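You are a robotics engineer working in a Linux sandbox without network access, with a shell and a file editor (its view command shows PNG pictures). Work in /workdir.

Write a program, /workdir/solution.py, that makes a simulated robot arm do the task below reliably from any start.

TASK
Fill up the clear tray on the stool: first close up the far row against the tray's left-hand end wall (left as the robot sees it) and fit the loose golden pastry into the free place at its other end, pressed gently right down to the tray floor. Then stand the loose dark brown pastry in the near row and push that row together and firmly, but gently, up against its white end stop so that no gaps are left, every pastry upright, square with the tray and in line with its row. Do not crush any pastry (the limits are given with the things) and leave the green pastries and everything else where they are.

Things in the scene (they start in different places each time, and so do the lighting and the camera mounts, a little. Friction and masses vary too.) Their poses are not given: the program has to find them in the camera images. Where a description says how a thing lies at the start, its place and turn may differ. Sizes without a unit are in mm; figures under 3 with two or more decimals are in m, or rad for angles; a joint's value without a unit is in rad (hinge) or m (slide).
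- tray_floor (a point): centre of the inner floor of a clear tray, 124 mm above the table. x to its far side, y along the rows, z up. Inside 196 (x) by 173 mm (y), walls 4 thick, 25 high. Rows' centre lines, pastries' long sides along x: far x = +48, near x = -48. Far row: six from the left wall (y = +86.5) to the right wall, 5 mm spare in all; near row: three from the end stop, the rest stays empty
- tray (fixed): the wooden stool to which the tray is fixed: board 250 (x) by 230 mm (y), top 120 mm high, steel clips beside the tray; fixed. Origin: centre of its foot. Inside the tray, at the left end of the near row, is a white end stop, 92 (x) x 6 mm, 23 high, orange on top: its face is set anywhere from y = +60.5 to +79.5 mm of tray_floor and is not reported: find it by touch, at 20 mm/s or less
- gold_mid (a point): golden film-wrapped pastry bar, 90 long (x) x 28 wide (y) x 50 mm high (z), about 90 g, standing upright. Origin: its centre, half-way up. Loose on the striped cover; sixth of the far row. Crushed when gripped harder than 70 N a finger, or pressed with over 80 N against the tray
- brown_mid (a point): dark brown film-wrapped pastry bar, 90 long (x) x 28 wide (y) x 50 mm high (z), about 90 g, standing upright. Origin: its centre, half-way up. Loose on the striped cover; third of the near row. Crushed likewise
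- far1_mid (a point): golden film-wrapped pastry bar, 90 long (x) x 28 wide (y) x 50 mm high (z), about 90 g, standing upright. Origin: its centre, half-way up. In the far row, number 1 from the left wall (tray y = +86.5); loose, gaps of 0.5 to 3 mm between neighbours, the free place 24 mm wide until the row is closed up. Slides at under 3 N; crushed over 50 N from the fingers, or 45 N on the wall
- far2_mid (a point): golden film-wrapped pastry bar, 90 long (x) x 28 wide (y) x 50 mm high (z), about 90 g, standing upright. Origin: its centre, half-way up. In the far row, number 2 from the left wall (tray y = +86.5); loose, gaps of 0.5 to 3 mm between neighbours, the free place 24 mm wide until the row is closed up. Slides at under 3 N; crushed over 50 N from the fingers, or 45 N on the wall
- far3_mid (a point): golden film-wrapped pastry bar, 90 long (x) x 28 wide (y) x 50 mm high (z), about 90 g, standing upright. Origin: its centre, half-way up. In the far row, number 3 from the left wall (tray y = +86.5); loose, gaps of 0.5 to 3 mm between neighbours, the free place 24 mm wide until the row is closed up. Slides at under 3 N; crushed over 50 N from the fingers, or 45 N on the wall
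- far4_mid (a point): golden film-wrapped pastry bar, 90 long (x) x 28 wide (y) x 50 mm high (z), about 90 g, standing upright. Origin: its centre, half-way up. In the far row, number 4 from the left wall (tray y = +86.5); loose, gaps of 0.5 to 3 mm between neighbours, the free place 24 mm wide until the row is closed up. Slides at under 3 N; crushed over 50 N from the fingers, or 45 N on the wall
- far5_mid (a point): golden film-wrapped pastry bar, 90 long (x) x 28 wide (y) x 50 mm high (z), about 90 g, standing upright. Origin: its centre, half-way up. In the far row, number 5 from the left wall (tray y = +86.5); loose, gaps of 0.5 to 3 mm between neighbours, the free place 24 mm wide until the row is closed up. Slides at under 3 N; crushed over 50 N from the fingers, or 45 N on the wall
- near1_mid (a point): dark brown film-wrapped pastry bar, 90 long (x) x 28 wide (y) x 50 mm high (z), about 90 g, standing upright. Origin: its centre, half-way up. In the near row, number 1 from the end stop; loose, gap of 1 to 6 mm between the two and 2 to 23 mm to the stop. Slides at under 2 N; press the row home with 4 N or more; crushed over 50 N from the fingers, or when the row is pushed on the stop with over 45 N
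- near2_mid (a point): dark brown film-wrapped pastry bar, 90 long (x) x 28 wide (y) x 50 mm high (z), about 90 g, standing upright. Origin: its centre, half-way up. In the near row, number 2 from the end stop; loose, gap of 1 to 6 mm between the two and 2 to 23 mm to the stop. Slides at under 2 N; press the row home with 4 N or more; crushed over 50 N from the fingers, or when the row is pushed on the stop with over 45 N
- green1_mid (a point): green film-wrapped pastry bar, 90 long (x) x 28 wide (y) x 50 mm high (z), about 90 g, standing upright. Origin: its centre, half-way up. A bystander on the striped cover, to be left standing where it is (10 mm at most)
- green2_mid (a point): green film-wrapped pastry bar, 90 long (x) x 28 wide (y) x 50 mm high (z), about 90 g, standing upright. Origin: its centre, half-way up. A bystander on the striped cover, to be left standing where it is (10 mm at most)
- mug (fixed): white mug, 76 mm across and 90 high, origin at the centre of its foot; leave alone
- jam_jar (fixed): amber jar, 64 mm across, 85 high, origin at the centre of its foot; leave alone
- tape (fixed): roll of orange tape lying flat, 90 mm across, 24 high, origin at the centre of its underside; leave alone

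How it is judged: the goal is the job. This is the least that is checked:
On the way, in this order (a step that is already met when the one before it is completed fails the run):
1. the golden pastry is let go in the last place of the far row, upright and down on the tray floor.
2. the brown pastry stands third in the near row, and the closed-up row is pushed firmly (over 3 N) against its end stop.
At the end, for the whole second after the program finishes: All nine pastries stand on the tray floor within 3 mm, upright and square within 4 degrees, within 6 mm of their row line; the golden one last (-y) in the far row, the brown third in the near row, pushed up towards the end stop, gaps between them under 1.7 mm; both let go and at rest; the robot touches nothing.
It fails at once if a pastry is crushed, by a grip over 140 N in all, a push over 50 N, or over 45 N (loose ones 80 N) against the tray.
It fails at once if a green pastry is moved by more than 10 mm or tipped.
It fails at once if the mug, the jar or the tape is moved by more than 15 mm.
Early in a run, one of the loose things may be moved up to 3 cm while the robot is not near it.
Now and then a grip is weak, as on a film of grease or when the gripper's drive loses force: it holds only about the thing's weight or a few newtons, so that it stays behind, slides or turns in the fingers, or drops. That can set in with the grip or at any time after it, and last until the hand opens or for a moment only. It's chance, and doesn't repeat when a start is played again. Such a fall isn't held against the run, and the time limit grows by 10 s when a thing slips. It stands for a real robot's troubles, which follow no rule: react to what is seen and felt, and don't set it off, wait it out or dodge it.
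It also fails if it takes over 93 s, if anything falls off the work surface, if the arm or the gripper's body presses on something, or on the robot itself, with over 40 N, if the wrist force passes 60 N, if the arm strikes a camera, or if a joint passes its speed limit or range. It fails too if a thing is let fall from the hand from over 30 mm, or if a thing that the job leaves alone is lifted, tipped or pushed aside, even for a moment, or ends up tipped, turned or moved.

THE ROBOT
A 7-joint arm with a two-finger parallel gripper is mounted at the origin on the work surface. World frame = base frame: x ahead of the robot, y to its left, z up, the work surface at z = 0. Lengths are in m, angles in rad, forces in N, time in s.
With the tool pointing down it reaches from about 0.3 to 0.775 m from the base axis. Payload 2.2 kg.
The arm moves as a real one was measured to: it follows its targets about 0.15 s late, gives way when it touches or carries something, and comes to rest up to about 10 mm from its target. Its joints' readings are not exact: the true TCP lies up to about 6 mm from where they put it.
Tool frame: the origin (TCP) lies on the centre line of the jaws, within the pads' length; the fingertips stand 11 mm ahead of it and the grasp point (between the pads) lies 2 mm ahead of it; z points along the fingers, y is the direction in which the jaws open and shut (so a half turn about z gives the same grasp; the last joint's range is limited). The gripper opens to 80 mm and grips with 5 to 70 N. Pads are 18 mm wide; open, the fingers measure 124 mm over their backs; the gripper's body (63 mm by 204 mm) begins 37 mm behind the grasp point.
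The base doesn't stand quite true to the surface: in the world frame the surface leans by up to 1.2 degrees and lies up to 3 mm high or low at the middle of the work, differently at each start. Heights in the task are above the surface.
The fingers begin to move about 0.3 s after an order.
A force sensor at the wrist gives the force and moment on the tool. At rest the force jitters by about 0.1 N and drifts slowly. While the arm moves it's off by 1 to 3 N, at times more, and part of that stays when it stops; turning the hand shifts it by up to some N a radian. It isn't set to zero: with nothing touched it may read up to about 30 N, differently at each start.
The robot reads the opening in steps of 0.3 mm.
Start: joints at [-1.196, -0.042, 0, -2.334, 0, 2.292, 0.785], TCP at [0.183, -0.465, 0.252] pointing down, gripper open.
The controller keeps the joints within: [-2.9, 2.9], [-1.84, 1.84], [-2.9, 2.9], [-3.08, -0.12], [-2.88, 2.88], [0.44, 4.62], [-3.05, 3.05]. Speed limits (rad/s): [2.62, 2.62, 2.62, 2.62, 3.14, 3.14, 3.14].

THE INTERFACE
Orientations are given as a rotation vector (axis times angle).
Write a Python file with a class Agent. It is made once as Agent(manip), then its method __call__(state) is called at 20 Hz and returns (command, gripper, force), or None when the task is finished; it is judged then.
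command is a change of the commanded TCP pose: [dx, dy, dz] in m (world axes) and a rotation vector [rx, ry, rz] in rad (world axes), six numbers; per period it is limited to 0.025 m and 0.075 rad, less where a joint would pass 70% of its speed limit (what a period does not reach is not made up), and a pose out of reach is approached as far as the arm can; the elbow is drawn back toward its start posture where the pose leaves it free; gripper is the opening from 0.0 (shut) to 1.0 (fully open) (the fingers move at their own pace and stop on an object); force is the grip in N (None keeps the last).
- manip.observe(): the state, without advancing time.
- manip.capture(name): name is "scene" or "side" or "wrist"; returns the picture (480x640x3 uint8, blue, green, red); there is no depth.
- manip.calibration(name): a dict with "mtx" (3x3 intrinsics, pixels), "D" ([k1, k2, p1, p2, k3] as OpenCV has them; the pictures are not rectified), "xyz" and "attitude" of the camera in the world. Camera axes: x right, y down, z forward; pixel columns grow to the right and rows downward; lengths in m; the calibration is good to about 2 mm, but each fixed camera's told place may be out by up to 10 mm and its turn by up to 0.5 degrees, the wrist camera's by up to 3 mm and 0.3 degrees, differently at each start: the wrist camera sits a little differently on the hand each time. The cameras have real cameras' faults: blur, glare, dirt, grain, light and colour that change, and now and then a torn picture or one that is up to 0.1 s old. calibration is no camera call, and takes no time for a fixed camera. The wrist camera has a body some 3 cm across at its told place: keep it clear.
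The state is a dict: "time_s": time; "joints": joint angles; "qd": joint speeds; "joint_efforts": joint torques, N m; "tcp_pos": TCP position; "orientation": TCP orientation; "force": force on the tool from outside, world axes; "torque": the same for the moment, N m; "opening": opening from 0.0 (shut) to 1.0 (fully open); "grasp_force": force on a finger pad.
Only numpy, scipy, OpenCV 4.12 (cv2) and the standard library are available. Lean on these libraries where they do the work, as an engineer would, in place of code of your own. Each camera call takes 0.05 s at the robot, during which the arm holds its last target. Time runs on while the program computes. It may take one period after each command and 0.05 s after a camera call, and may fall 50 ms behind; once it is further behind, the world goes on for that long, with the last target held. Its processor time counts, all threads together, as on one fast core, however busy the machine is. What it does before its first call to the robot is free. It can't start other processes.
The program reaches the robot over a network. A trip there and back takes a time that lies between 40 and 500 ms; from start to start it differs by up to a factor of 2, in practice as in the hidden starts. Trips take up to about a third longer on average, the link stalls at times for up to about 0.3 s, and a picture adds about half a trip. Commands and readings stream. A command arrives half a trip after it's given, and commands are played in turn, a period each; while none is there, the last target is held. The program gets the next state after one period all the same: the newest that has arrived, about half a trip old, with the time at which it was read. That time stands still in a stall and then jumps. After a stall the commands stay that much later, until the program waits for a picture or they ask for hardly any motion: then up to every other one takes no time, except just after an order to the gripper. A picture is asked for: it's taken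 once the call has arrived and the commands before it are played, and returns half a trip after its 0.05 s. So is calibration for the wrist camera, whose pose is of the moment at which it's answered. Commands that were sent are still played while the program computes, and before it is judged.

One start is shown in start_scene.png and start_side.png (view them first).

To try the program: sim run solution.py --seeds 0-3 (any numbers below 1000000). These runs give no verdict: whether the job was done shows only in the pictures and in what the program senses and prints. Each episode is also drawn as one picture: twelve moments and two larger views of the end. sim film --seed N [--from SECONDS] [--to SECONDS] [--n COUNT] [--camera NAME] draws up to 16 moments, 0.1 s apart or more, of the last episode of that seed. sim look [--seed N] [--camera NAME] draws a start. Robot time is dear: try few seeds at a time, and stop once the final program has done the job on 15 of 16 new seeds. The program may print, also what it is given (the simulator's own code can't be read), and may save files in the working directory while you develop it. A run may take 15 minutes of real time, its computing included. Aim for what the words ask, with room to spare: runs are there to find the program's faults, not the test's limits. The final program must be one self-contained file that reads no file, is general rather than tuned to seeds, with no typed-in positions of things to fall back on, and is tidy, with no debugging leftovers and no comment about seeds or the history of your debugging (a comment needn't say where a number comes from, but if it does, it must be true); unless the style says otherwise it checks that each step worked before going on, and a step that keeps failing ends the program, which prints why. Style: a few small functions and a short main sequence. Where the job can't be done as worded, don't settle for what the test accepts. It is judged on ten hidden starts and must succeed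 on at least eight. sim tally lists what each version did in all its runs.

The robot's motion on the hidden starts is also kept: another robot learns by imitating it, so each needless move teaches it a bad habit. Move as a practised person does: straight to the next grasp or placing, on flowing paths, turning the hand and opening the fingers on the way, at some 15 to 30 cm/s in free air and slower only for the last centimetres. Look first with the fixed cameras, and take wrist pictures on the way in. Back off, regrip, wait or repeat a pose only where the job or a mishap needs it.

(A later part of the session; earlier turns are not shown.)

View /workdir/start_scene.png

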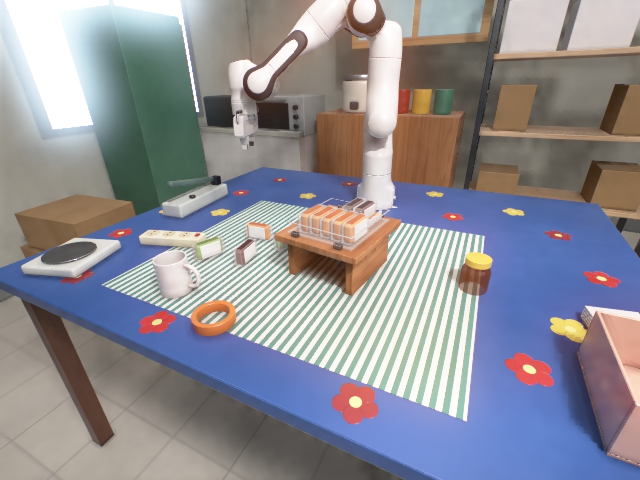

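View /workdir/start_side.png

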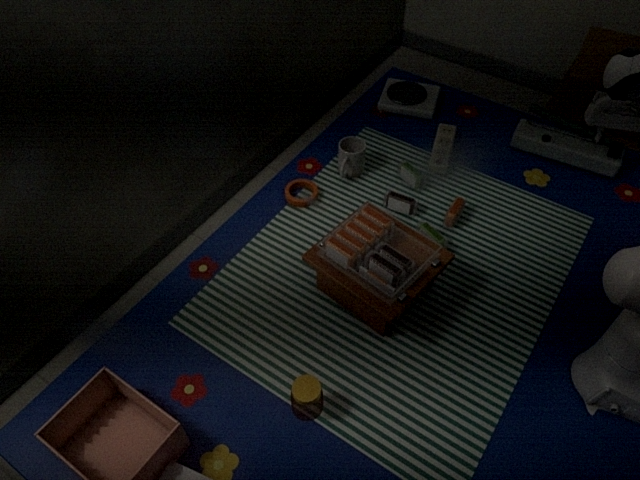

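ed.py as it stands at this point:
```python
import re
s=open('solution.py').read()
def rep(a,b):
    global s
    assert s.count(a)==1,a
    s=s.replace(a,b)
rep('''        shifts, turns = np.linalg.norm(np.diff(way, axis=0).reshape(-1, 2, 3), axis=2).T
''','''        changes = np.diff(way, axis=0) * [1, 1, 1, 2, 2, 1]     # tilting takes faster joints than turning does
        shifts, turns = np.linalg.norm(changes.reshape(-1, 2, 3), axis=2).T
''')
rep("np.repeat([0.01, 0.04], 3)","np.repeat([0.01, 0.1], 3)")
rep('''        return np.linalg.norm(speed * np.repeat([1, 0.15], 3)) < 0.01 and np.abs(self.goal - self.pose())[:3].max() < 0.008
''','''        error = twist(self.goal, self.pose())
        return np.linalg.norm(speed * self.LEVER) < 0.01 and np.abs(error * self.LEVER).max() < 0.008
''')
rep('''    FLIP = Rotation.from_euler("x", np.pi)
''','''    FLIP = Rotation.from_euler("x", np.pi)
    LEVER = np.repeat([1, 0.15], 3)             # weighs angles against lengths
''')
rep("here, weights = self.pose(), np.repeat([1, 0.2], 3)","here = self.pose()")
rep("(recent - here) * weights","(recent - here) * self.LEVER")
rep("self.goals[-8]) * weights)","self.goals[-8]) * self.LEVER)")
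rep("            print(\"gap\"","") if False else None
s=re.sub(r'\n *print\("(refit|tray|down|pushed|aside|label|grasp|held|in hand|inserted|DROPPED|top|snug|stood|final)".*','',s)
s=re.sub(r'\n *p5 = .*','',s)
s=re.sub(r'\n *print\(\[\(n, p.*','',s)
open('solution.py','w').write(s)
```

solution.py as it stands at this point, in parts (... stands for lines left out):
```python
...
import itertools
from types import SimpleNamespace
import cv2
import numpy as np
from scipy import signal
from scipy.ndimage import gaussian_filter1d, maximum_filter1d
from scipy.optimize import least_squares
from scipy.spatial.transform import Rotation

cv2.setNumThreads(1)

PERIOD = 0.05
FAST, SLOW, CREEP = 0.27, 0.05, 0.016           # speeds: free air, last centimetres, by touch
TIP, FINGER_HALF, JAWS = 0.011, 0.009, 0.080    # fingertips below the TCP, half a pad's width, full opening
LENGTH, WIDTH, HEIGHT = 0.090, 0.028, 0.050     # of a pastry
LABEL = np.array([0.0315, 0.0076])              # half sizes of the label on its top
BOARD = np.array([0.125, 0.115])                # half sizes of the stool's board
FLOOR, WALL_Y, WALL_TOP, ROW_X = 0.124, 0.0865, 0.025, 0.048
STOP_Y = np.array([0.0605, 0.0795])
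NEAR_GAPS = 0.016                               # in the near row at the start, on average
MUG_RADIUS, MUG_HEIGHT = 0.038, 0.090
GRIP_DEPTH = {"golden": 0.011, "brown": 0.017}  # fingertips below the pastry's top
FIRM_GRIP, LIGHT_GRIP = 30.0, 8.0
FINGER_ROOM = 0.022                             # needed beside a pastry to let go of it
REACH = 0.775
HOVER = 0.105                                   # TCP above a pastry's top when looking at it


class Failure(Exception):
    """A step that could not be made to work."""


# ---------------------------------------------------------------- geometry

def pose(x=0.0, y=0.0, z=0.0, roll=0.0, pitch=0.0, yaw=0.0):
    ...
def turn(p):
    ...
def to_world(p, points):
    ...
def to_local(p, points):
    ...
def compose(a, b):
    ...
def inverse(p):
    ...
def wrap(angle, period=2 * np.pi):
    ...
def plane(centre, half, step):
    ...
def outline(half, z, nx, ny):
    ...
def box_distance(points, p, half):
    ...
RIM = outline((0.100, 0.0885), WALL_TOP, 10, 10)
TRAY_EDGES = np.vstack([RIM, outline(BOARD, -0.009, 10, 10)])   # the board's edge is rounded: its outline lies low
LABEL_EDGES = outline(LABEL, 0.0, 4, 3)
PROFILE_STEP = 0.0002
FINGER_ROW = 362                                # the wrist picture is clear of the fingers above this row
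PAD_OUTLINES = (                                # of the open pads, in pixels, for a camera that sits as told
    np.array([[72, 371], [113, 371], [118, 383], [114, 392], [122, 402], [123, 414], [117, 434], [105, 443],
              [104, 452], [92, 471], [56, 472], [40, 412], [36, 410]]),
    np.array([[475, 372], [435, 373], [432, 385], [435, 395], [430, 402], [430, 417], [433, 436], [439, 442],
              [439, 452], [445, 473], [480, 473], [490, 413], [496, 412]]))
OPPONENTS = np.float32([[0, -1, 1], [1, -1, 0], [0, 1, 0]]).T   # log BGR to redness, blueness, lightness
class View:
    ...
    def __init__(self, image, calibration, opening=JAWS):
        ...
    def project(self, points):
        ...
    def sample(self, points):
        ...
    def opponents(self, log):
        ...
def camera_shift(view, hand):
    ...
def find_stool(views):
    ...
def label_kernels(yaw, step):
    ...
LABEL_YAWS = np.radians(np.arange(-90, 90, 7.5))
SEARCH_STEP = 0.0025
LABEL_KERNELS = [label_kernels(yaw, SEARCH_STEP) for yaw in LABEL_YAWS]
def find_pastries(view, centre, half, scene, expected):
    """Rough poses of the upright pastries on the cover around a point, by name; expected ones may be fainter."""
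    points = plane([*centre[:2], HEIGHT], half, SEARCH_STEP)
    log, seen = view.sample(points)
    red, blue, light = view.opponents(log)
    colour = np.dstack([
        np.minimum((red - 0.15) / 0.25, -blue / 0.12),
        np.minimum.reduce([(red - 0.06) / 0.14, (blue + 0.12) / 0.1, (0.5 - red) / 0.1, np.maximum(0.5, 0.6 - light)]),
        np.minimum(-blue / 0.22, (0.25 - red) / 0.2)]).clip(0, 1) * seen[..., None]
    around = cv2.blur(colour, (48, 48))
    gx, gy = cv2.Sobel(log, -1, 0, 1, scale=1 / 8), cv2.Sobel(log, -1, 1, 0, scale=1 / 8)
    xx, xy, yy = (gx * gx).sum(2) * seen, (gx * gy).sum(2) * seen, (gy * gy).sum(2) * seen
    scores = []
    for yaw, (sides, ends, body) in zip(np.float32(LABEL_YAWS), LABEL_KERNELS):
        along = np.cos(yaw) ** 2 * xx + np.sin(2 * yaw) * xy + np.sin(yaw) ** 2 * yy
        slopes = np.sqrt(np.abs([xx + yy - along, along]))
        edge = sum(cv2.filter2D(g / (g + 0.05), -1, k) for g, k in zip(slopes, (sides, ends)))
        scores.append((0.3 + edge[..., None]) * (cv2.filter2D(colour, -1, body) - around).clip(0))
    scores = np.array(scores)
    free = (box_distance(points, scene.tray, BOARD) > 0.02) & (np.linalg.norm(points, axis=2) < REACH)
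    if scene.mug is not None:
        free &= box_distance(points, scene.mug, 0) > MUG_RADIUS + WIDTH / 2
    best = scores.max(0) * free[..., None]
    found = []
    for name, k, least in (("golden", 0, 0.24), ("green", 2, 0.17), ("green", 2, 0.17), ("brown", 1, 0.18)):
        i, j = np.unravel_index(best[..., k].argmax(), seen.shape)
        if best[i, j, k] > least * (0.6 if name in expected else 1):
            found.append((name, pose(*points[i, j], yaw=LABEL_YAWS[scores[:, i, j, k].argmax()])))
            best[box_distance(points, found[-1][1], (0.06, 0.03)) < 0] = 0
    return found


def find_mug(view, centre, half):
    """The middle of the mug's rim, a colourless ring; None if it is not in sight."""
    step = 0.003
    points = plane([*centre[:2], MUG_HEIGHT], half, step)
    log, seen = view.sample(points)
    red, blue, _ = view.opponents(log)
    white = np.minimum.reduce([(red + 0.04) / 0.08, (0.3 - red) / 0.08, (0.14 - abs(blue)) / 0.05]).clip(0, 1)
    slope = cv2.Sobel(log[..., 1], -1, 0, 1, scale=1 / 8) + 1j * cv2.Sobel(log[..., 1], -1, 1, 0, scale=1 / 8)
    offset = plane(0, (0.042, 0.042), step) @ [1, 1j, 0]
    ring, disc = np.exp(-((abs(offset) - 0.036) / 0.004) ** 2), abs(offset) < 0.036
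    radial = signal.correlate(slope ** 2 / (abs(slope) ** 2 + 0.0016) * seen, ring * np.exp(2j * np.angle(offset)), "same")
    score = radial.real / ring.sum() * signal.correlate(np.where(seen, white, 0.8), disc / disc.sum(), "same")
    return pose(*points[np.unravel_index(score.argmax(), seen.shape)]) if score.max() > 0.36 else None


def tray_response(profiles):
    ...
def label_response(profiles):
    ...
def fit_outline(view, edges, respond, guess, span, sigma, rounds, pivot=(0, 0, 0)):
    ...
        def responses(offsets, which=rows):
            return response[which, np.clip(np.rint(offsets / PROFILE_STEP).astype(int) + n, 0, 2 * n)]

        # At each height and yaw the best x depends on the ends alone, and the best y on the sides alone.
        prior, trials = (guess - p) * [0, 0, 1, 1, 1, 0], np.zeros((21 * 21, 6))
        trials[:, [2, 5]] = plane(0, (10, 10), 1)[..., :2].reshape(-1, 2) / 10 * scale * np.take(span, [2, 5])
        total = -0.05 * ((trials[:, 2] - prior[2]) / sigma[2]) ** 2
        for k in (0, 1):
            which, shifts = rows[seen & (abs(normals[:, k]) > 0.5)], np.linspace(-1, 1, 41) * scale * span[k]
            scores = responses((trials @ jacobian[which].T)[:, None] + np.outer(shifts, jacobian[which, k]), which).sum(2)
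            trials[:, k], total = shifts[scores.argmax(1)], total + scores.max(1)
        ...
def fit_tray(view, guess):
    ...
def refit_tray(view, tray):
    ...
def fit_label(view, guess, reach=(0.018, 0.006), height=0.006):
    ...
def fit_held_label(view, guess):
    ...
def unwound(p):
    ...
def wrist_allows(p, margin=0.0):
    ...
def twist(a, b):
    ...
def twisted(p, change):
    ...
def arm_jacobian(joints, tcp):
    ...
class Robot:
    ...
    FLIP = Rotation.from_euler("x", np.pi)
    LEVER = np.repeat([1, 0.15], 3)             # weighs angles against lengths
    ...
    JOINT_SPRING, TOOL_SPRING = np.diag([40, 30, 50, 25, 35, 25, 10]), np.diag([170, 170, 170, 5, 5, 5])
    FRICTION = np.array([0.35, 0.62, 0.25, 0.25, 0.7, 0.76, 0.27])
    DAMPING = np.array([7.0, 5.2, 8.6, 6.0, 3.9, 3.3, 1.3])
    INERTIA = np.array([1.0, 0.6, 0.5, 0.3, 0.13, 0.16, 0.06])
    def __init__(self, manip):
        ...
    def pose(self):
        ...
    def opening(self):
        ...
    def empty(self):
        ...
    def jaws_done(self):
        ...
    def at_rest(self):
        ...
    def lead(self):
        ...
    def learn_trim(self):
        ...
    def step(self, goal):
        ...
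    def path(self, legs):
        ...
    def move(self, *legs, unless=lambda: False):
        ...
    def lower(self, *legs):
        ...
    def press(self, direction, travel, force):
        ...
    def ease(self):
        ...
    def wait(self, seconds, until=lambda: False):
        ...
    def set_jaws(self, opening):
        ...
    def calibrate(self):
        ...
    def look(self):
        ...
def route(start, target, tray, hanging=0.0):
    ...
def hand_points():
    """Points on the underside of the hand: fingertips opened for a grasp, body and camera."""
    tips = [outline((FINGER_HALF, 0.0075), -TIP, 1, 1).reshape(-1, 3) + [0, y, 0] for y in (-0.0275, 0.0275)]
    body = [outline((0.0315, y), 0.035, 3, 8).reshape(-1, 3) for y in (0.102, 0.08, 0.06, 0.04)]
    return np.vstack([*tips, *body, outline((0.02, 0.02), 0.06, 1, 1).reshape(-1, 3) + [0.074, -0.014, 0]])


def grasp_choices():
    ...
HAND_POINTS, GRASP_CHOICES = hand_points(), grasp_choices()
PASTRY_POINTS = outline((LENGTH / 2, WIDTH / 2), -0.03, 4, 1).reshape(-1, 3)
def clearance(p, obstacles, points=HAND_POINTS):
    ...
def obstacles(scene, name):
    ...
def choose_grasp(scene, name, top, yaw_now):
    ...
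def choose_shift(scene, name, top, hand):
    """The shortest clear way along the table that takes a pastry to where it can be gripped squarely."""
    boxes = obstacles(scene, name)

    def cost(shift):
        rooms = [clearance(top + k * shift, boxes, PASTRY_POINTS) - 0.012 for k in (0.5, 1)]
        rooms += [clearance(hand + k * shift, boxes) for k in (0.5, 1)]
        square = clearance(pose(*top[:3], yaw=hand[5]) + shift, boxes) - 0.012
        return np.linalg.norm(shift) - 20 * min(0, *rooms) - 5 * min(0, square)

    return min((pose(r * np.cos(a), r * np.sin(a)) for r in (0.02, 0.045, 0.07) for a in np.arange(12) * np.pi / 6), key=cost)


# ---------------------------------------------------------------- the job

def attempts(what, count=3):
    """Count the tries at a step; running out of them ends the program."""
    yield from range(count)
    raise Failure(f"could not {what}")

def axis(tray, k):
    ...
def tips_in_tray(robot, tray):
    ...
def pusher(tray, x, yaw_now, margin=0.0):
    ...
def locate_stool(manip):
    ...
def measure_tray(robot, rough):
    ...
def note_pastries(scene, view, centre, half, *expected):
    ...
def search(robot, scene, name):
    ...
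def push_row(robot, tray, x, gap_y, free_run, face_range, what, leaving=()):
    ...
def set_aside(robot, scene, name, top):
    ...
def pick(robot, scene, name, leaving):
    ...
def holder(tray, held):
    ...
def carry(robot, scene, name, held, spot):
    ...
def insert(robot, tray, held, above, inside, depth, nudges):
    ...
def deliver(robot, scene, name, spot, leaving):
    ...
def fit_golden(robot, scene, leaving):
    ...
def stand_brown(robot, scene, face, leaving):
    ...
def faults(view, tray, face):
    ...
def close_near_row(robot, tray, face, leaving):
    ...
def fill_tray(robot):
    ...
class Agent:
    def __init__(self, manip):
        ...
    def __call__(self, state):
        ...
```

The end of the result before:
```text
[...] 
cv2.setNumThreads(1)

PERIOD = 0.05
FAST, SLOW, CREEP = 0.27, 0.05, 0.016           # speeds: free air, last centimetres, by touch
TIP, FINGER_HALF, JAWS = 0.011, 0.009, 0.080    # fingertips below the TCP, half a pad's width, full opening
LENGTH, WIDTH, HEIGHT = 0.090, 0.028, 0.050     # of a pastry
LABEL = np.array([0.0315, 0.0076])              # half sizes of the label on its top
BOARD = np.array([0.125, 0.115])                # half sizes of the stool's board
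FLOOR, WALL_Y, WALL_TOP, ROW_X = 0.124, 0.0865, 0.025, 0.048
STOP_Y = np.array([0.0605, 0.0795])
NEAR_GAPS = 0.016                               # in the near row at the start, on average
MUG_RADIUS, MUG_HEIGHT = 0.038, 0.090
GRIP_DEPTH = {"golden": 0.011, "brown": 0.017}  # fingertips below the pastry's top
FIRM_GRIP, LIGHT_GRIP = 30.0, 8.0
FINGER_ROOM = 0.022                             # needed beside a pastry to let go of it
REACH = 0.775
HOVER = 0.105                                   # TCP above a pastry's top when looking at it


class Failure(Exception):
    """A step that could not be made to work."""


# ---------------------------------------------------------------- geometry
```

```bash
cd /workdir && cat > ed.py <<'E'
s=open('solution.py').read()
def rep(a,b):
    global s
    assert s.count(a)==1,a
    s=s.replace(a,b)
a=s.index('PERIOD = 0.05'); b=s.index('class Failure')
s=s[:a]+'''PERIOD, REACH = 0.05, 0.775
FAST, SLOW, CREEP = 0.27, 0.05, 0.016           # speeds: free air, last centimetres, by touch
TIP, FINGER_HALF = 0.011, 0.009                 # fingertips below the TCP, half a pad's width
JAWS, WIDE, SLACK = 0.080, 0.040, 0.034         # openings: full, to go around a pastry, to let go of it
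FIRM_GRIP, LIGHT_GRIP = 30.0, 8.0               # to carry a pastry, to set it down
GRIP_DEPTH = {"golden": 0.011, "brown": 0.017}  # fingertips below the pastry's top
HOVER = 0.105                                   # TCP above a pastry's top when looking at it
FINGER_ROOM = 0.022                             # needed beside a pastry to let go of it

LENGTH, WIDTH, HEIGHT = 0.090, 0.028, 0.050     # of a pastry
LABEL = np.array([0.0315, 0.0076])              # half sizes of the label on its top
BOARD = np.array([0.125, 0.115])                # half sizes of the stool's board
MUG_RADIUS, MUG_HEIGHT = 0.038, 0.090
FLOOR = 0.124                                   # of the tray, above the table; what follows is in the tray's frame
WALL_Y, WALL_TOP, ROW_X = 0.0865, 0.025, 0.048
LAST_PLACE_Y = WALL_Y - 5.5 * WIDTH             # of the far row
STOP_Y = np.array([0.0605, 0.0795])             # the end stop's face lies between these
NEAR_GAPS = 0.016                               # sum of the near row's gaps at the start, on average


'''+s[b:]
rep("outline((FINGER_HALF, 0.0075), -TIP, 1, 1).reshape(-1, 3) + [0, y, 0] for y in (-0.0275, 0.0275)",
    "outline((FINGER_HALF, 0.009), -TIP, 1, 1).reshape(-1, 3) + [0, y, 0] for y in (-0.029, 0.029)")
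rep('''    return min((pose(r * np.cos(a), r * np.sin(a)) for r in (0.02, 0.045, 0.07) for a in np.arange(12) * np.pi / 6), key=cost)
''','''    bearings = np.radians(np.arange(0, 360, 30))
    return min((pose(r * np.cos(a), r * np.sin(a)) for r in (0.02, 0.045, 0.07) for a in bearings), key=cost)
''')
rep('''    radial = signal.correlate(slope ** 2 / (abs(slope) ** 2 + 0.0016) * seen, ring * np.exp(2j * np.angle(offset)), "same")
''','''    edges = slope ** 2 / (abs(slope) ** 2 + 0.0016) * seen
    radial = signal.correlate(edges, ring * np.exp(2j * np.angle(offset)), "same")
''')
rep('''            scores = responses((trials @ jacobian[which].T)[:, None] + np.outer(shifts, jacobian[which, k]), which).sum(2)
''','''            offsets = (trials @ jacobian[which].T)[:, None] + np.outer(shifts, jacobian[which, k])
            scores = responses(offsets, which).sum(2)
''')
rep('''    for name, k, least in (("golden", 0, 0.24), ("green", 2, 0.17), ("green", 2, 0.17), ("brown", 1, 0.18)):''',
    '''    for name, k, least in (("golden", 0, 0.24), ("green", 2, 0.17), ("green", 2, 0.17), ("brown", 1, 0.18)):''')
a=s.index('# ---------------------------------------------------------------- the job')
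s=s[:a]+'''# ---------------------------------------------------------------- steps
# A step that ends close to something returns the legs that lead away from it, and the next step sets out along
# them ("leaving"), so that the hand does not stop in between.

def attempts(what, count=3):
    """Count the tries at a step; running out of them ends the program."""
    yield from range(count)
    raise Failure(f"could not {what}")


def axis(tray, k):
    return turn(tray).as_matrix()[:, k]


def tips_in_tray(robot, tray):
    return to_local(tray, to_world(robot.pose(), np.array([0, 0, -TIP])))


def holder(tray, held):
    """Hand poses as a function of where in the tray the middle of the held pastry's base is to be."""
    return lambda x, y, z: compose(compose(tray, pose(x, y, z + HEIGHT)), inverse(held))


def pusher(tray, x, yaw_now, margin=0.0):
    """Hand poses for pushing a row, as a function of the fingertips' y and z in the tray.

    The fingers stand side by side along the pastry and lean back, so that their tips touch it, low down.
    """
    sides = [compose(pose(roll=0.09), pose(yaw=yaw)) for yaw in (-np.pi / 2, np.pi / 2)]
    side = min((s for s in sides if wrist_allows(compose(tray, s + pose(x, -x)), margin)),
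               key=lambda s: abs(tray[5] + s[5] - yaw_now))
    return lambda y, z: compose(compose(tray, side + pose(x, y, z)), pose(z=TIP))


def locate_stool(manip):
    for _ in attempts("find the stool"):
        tray = find_stool([View(manip.capture(name), manip.calibration(name)) for name in ("scene", "side")])
        if tray is not None:
            return tray


def measure_tray(robot, rough):
    """Go over the tray; return its exact pose and the y of the near row's free face."""
    robot.jaws, yaw = WIDE, pusher(rough, ROW_X, robot.goal[5], margin=0.08)(0, 0)[5]
    yield from robot.move((pose(*to_world(rough, np.array([0.028, -0.045, 0.16])), yaw=yaw), FAST))
    second = pose(-ROW_X, STOP_Y.mean() - NEAR_GAPS - 1.5 * WIDTH, HEIGHT)
    for _ in attempts("make out the tray"):
        view = yield from robot.look()
        tray, quality = fit_tray(view, rough)
        near, plainness = fit_label(view, compose(tray, second), (0.006, 0.009), 0.001)
        if quality > 0.3 and plainness > 0.15:
            return tray, to_local(tray, near[:3])[1] - WIDTH / 2


def push_row(robot, tray, x, gap_y, free_run, face_range, what, leaving=()):
    """Put the fingertips down at gap_y and push the row home, briskly over its free run and then by touch.

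    Returns the y of the row's free face, which must end up within face_range, and the legs out of the tray.
    """
    at, robot.jaws = pusher(tray, x, robot.goal[5]), SLACK
    for _ in attempts(what):
        down = yield from robot.lower(*leaving, (at(gap_y - 0.003, 0.066), 0.2), (at(gap_y - 0.003, 0.042), 0.06),
                                      (at(gap_y, 0.032), SLOW), (at(gap_y, 0.012), SLOW),
                                      (at(gap_y + free_run, 0.012), 0.04))
        _, y, z = tips_in_tray(robot, tray)
        if not down:        # on the pastry or on the wall
            gap_y += -0.003 if z > (HEIGHT + WALL_TOP) / 2 else 0.003
            leaving = [(at(y, 0.06), 0.1)]
            continue
        felt = yield from robot.press(axis(tray, 1), face_range[1] - y, 8)
        yield from robot.wait(0.2)
        y = tips_in_tray(robot, tray)[1]
        robot.ease()
        leaving = [(at(y - 0.007, 0.013), 0.022), (at(y - 0.008, 0.06), 0.12)]
        if felt and y + FINGER_HALF > face_range[0] - 0.003:
            return y + FINGER_HALF, leaving


def note_pastries(scene, view, centre, half, *expected):
    """Bring the list of pastries on the cover up to date from a picture; the expected ones are looked for afresh."""
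    found = find_pastries(view, centre, half, scene, expected)
    scene.pastries = found + [(name, p) for name, p in scene.pastries
                              if name not in expected and all(np.linalg.norm((p - q)[:2]) > 0.05 for _, q in found)]


def search(robot, scene, name):
    """Look for a pastry that is not where it was thought to be: from higher up, then all over the cover."""
    robot.jaws = JAWS
    for spot in (robot.goal[:2], (0.45, -0.15), (0.62, -0.2)):
        yield from robot.move(*route(robot.goal, pose(*spot, 0.32, yaw=robot.goal[5]), scene.tray))
        note_pastries(scene, (yield from robot.look()), spot, (0.25, 0.25), name)
        if name in dict(scene.pastries):
            return
    raise Failure(f"could not find the {name} pastry standing on the cover")


def sight(robot, scene, name, leaving):
    """Go over a pastry and return its exact pose; an unclear picture is taken again from a little higher."""
    for attempt in attempts(f"make out the {name} pastry", 4):
        if name not in dict(scene.pastries):
            yield from robot.move(*leaving)
            yield from search(robot, scene, name)
            leaving = []
        rough, start = dict(scene.pastries)[name], leaving[-1][0] if leaving else robot.goal
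        grasp = choose_grasp(scene, name, rough, start[5])
        robot.jaws, over = WIDE, pose(*grasp[:2], rough[2] + HOVER + 0.015 * attempt, yaw=grasp[5])
        yield from robot.move(*leaving, *route(start, over, scene.tray))
        view, leaving = (yield from robot.look()), []
        note_pastries(scene, view, rough, (0.11, 0.11), name)
        if name in dict(scene.pastries):
            top, quality = fit_label(view, dict(scene.pastries)[name])
            if quality > 0.3:
                return top


def set_aside(robot, scene, name, top):
    """Move a pastry that is gripped askew to where there is room to grip it squarely."""
    start, shift, up = robot.goal, choose_shift(scene, name, top, robot.goal), pose(z=0.006)
    yield from robot.move((start + up, SLOW), (start + shift + up, 0.12), (start + shift, SLOW))
    scene.pastries = [(other, top + shift if other == name else p) for other, p in scene.pastries]


def pick(robot, scene, name, leaving):
    """Grip a pastry squarely; return its pose in the hand."""
    for _ in attempts(f"grip the {name} pastry", 4):
        top = yield from sight(robot, scene, name, leaving)
        grasp = choose_grasp(scene, name, top, robot.goal[5])
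        opening = WIDE + 0.025 * abs(grasp[3])
        robot.jaws, robot.grip = opening, FIRM_GRIP
        down = yield from robot.lower((compose(grasp, pose(z=0.06)), 0.2), (compose(grasp, pose(z=0.028)), 0.15),
                                      (grasp, SLOW))
        if down or robot.pose()[2] < grasp[2] + 0.003:
            yield from robot.set_jaws(0.0)
            if robot.opening() > WIDTH + 0.0005:
                yield from set_aside(robot, scene, name, top)
            elif not robot.empty():
                return pose(*to_local(robot.pose(), top[:3]) * [1, 0, 1])
        yield from robot.set_jaws(opening)
        leaving = [(compose(robot.goal, pose(z=0.04)), 0.12)]


def remeasure_held(view, hand, held):
    """How the pastry lies in the hand now, from a picture of it there."""
    view.opening = JAWS     # the fingers hide none of a held label
    seen, quality = fit_held_label(view, compose(hand, held))
    if quality < 0.3:
        return held
    x, _, z, _, pitch, _ = compose(inverse(hand), seen)
    x = x if abs(x - held[0]) > 0.006 else (x + held[0]) / 2            # unless it has slid, both looks count
    return pose(x + 0.002, 0, z, pitch=pitch * (abs(pitch) > 0.05))     # x is seen about 2 mm short


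def fetch(robot, scene, name, spot, leaving):
    """Bring a pastry to just above a spot in the tray, again if it slips on the way; return its pose in the hand.

    One that slips only once it is there falls into its place, and the steps that follow check that.
    """
    for _ in attempts(f"bring the {name} pastry to the tray"):
        held = yield from pick(robot, scene, name, leaving)
        legs = route(robot.goal, holder(scene.tray, held)(*spot, 0.066), scene.tray, HEIGHT - 0.005)
        arrived = yield from robot.move(*legs, unless=robot.empty)
        scene.pastries = [(other, p) for other, p in scene.pastries     # it may have stayed behind
                          if other != name or np.linalg.norm((p - robot.pose())[:2]) < 0.05]
        if arrived:
            view = yield from robot.look()
            if name == "golden":
                scene.tray = refit_tray(view, scene.tray)
            return held if robot.empty() else remeasure_held(view, robot.pose(), held)
        print(f"The {name} pastry slipped.")
        leaving = []


def insert(robot, tray, held, above, inside, depth, nudges):
    """Lower the pastry past the row at one spot and past the wall at another, nudged aside if it lands on either."""
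    at, above, inside, over_row = holder(tray, held), np.array(above), np.array(inside), True
    robot.grip = LIGHT_GRIP
    for _ in attempts("lower the pastry into its row", 4):
        if robot.empty():
            return
        legs = [(at(*above, 0.046), SLOW), (at(*inside, 0.035), 0.04)] if over_row else []
        down = yield from robot.lower(*legs, (at(*inside, depth), SLOW))
        x, y, z = to_local(tray, compose(robot.pose(), held)[:3]) - [0, 0, HEIGHT]
        if down or robot.empty() or z < max(depth + 0.003, 0.7 * WALL_TOP):
            return
        over_row = z > (HEIGHT + WALL_TOP) / 2
        spot = above if over_row else inside
        spot += nudges[0] if over_row else nudges[1]
        yield from robot.move((at(x, y, z + 0.007), SLOW), (at(*spot, z + 0.007), CREEP))
        yield from robot.wait(0.4)


def press_down(robot, tray):
    """Press the last pastry of the far row to the floor with shut fingers, and snug it up to its neighbour."""
    for attempt in attempts("press the golden pastry down to the tray floor", 4):
        robot.jaws, height = 0.0, tips_in_tray(robot, tray)[2]
        yield from robot.move((compose(tray, pose(ROW_X, LAST_PLACE_Y - 0.004, height + TIP)), SLOW))
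        yield from robot.wait(0.8, robot.jaws_done)
        if not robot.empty():       # it has stuck high up, between the fingers
            yield from robot.set_jaws(WIDE)
            yield from robot.move((robot.goal + pose(z=0.024), 0.1))
            continue
        felt = yield from robot.press(-axis(tray, 2), height - HEIGHT + 0.006, 3 + 5 * attempt)
        seated = felt and abs(tips_in_tray(robot, tray)[2] - HEIGHT) < 0.004
        if seated:
            yield from robot.press(axis(tray, 1), 0.004, 5)
        robot.ease()
        if seated:
            return [(robot.goal + pose(z=0.025), 0.12)]


def inspect(view, tray, face):
    """What a picture shows of the near row and the golden pastry: a line of figures and a list of faults."""
    tray = refit_tray(view, tray)
    places = [(-ROW_X, face + k * WIDTH) for k in (0.42, 1.42, 2.42)] + [(ROW_X, LAST_PLACE_Y)]
    fits = [fit_label(view, compose(tray, pose(*place, HEIGHT)), (0.012, 0.006), 0.001) for place in places]
    x, y, _, _, _, yaw = np.transpose([compose(inverse(tray), p) for p, _ in fits])
    skew, offset, gap = np.degrees(abs(yaw).max()), 1000 * abs(abs(x) - ROW_X).max(), 1000 * (np.diff(y[:3]).max() - WIDTH)
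    checks = {"a pastry is not upright in its place": min(quality for _, quality in fits) < 0.15,
              "a pastry is askew": skew > 3.5,
              "a pastry is out of line": offset > 6,
              "there is a gap in the near row": gap > 1.7}
    figures = f"Seen at most {skew:.1f} degrees askew and {offset:.1f} mm out of line; widest near gap {gap:.1f} mm."
    return figures, [fault for fault, found in checks.items() if found]


# ---------------------------------------------------------------- the job

def close_far_row(robot, tray):
    face = LAST_PLACE_Y + WIDTH / 2
    _, leaving = yield from push_row(robot, tray, ROW_X, -WALL_Y + 0.013, 0, (face, face), "close up the far row")
    return leaving


def fit_golden(robot, scene, leaving):
    """The fingers cannot follow the pastry into its place: it is let go just short of the floor and pressed down."""
    above, inside = (ROW_X + 0.0005, LAST_PLACE_Y - 0.0005), (ROW_X + 0.0005, LAST_PLACE_Y + 0.0007)
    held = yield from fetch(robot, scene, "golden", above, leaving)
    depth = held[2] + TIP + 0.004       # keeps the fingertips just above the row
    yield from insert(robot, scene.tray, held, above, inside, depth, nudges=((0, -0.002), (-0.001, 0.0015)))
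    yield from robot.set_jaws(SLACK)
    return (yield from press_down(robot, scene.tray))


def stand_brown(robot, scene, face, leaving):
    """Stand the brown pastry in the near row, a finger's thickness from its neighbour; return its free face's y."""
    y = face - FINGER_ROOM - WIDTH / 2
    above, inside = (-ROW_X - 0.002, y), (-ROW_X - 0.001, y)
    held = yield from fetch(robot, scene, "brown", above, leaving)
    yield from insert(robot, scene.tray, held, above, inside, 0.004, nudges=((-0.003, -0.002), (0.003, 0)))
    if not robot.empty():
        yield from robot.press(-axis(scene.tray, 2), 0.01, 2.5)
        robot.ease()
        yield from robot.set_jaws(SLACK)
    return y - WIDTH / 2, [(robot.goal + pose(z=0.035), 0.12)]


def close_near_row(robot, tray, face, leaving):
    """Push the near row against its stop, then see from above that all is as it should be."""
    x = -ROW_X - 0.003      # keeps the back of a finger clear of the far row
    for free_run in (FINGER_ROOM, 0):
        gap_y = max(face - FINGER_HALF - 0.005, -WALL_Y + 0.012)
        face, leaving = yield from push_row(robot, tray, x, gap_y, free_run, STOP_Y - 3 * WIDTH,
                                            "push the near row home", leaving)
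        yaw = robot.goal[5]
        above = to_world(tray, np.array([0, 0.012 * np.sin(tray[5] - yaw), 0.175]))
        yield from robot.move(*leaving, (pose(*above, yaw=yaw), FAST))
        (figures, faults), leaving = inspect((yield from robot.look()), tray, face), []
        print(figures)
        if not faults:
            return
    raise Failure(" and ".join(faults))


def fill_tray(robot):
    rough = locate_stool(robot.manip)
    robot.calibrate()
    yield from robot.move((pose(0.56, -0.33, 0.37, yaw=-1.45), FAST))      # sees the cover, on the way to the stool
    cover = yield from robot.look()
    tray, near_face = yield from measure_tray(robot, rough)
    leaving = yield from close_far_row(robot, tray)

    scene = SimpleNamespace(tray=tray, pastries=[], mug=find_mug(cover, (0.6, -0.23), (0.28, 0.26)))
    note_pastries(scene, cover, (0.53, -0.23), (0.25, 0.27), "golden", "brown")
    leaving = yield from fit_golden(robot, scene, leaving)
    face, leaving = yield from stand_brown(robot, scene, near_face, leaving)
    yield from close_near_row(robot, scene.tray, face, leaving)
    print("The tray is filled.")


class Agent:
    def __init__(self, manip):
        self.robot = Robot(manip)
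        self.job = fill_tray(self.robot)

    def __call__(self, state):
        self.robot.state = state
        try:
            return next(self.job, None)
        except Failure as failure:
            print(f"Stopped: {failure}.")
            return None
'''
rep('''    skew, offset, gap = np.degrees(abs(yaw).max()), 1000 * abs(abs(x) - ROW_X).max(), 1000 * (np.diff(y[:3]).max() - WIDTH)
''','''    skew, offset = np.degrees(abs(yaw).max()), 1000 * abs(abs(x) - ROW_X).max()
    gap = 1000 * (np.diff(y[:3]).max() - WIDTH)
''')
open('solution.py','w').write(s)
E
python3 ed.py; awk 'length>120{print FILENAME": "FNR": "length}' solution.py; python3 -m pyflakes solution.py 2>&1 | head; wc -l solution.py
cat > drop.py <<'E'

# ---- forced drops (development only): open the hand for a moment at a chosen stage
_C=Agent
_PLAN={'1.2397':('golden','hover'),'1.2459':('brown','hover'),'1.2152':('golden',0.075),'1.2443':('brown',0.15)}
class Agent(_C):
    n=0; grips=0; fired=0; was=False
    def __call__(s,st):
        r=_C.__call__(s,st)
        if r is None: return r
        who,when=_PLAN.get('%.4f'%_SHOTS[0][1]['xyz'][0],(None,None))
        holding=s.robot.jaws==0 and .026<st['opening']*.08<.029 and st['grasp_force']>5
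        if holding and not s.was: s.grips+=1
        s.was=holding
        if holding and not s.fired and s.grips==(1 if who=='golden' else 2) and who:
            if (s.robot.grip<10 if when=='hover' else s.robot.goal[2]>when): s.fired=1; s.n=3; print('FORCED DROP',s.robot.pose())
        if s.n: s.n-=1; return r[0],.42,r[2]
        return r
E
cat solution.py tail.py drop.py > dev.py; sim run dev.py --seeds 113,115,116,118,114 | grep -v drawn | cut -c1-200
```

```text
solution.py: 306: 121
879 solution.py
seed 113: ran (53.44 s, 1.57 s of it while the program computed)
  peaks (forces smoothed over 0.04 s; joint_speed as a share of its limit): {'wrist_N': 10.59, 'joint_speed': 0.43}
  printed:
    27.36 FORCED DROP [ 0.4805 -0.374   0.1163  0.0013  0.0163  0.0909]
    27.71 DIP 0.0 29.4171
    28.41 The brown pastry slipped.
    52.08 Stopped: could not grip the brown pastry.
    52.08 key 1.2443_620
seed 115: ran (44.56 s, 0.76 s of it while the program computed)
  peaks (forces smoothed over 0.04 s; joint_speed as a share of its limit): {'wrist_N': 11.95, 'joint_speed': 0.3}
  printed:
    28.43 FORCED DROP [ 0.4765  0.1116  0.2342 -0.0156  0.0012  0.1497]
    37.60 Seen at most 1.1 degrees askew and 6.1 mm out of line; widest near gap 0.4 mm.
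    43.12 Seen at most 0.7 degrees askew and 6.0 mm out of line; widest near gap 0.5 mm.
    43.12 Stopped: a pastry is out of line.
    43.12 key 1.2459_518
seed 116: ran (24.28 s, 0.44 s of it while the program computed)
  peaks (forces smoothed over 0.04 s; joint_speed as a share of its limit): {'wrist_N': 8.85, 'joint_speed': 0.3}
  printed:
    17.58 FORCED DROP [ 0.6248  0.1434  0.2482 -0.0194 -0.0102  0.1857]
    22.93 Stopped: could not press the golden pastry down to the tray floor.
    22.93 key 1.2397_628
seed 118: ran (21.17 s, 1.09 s of it while the program computed)
  peaks (forces smoothed over 0.04 s; joint_speed as a share of its limit): {'wrist_N': 8.59, 'joint_speed': 0.41}
  printed:
    14.10 FORCED DROP [ 0.5408 -0.2351  0.0466  0.0021  0.0026 -1.4903]
    14.40 DIP 8.7274 27.9314
    15.15 The golden pastry slipped.
    19.61 Stopped: could not find the golden pastry standing on the cover.
    19.61 key 1.2152_611
seed 114: ran (53.64 s, 0.97 s of it while the program computed)
  peaks (forces smoothed over 0.04 s; joint_speed as a share of its limit): {'wrist_N': 11.12, 'joint_speed': 0.49}
  printed:
    38.80 DIP 24.5549 27.6343
    52.18 Seen at most 0.7 degrees askew and 3.6 mm out of line; widest near gap -0.6 mm.
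    52.18 The tray is filled.
    52.18 key 1.2308_701
5 run
```

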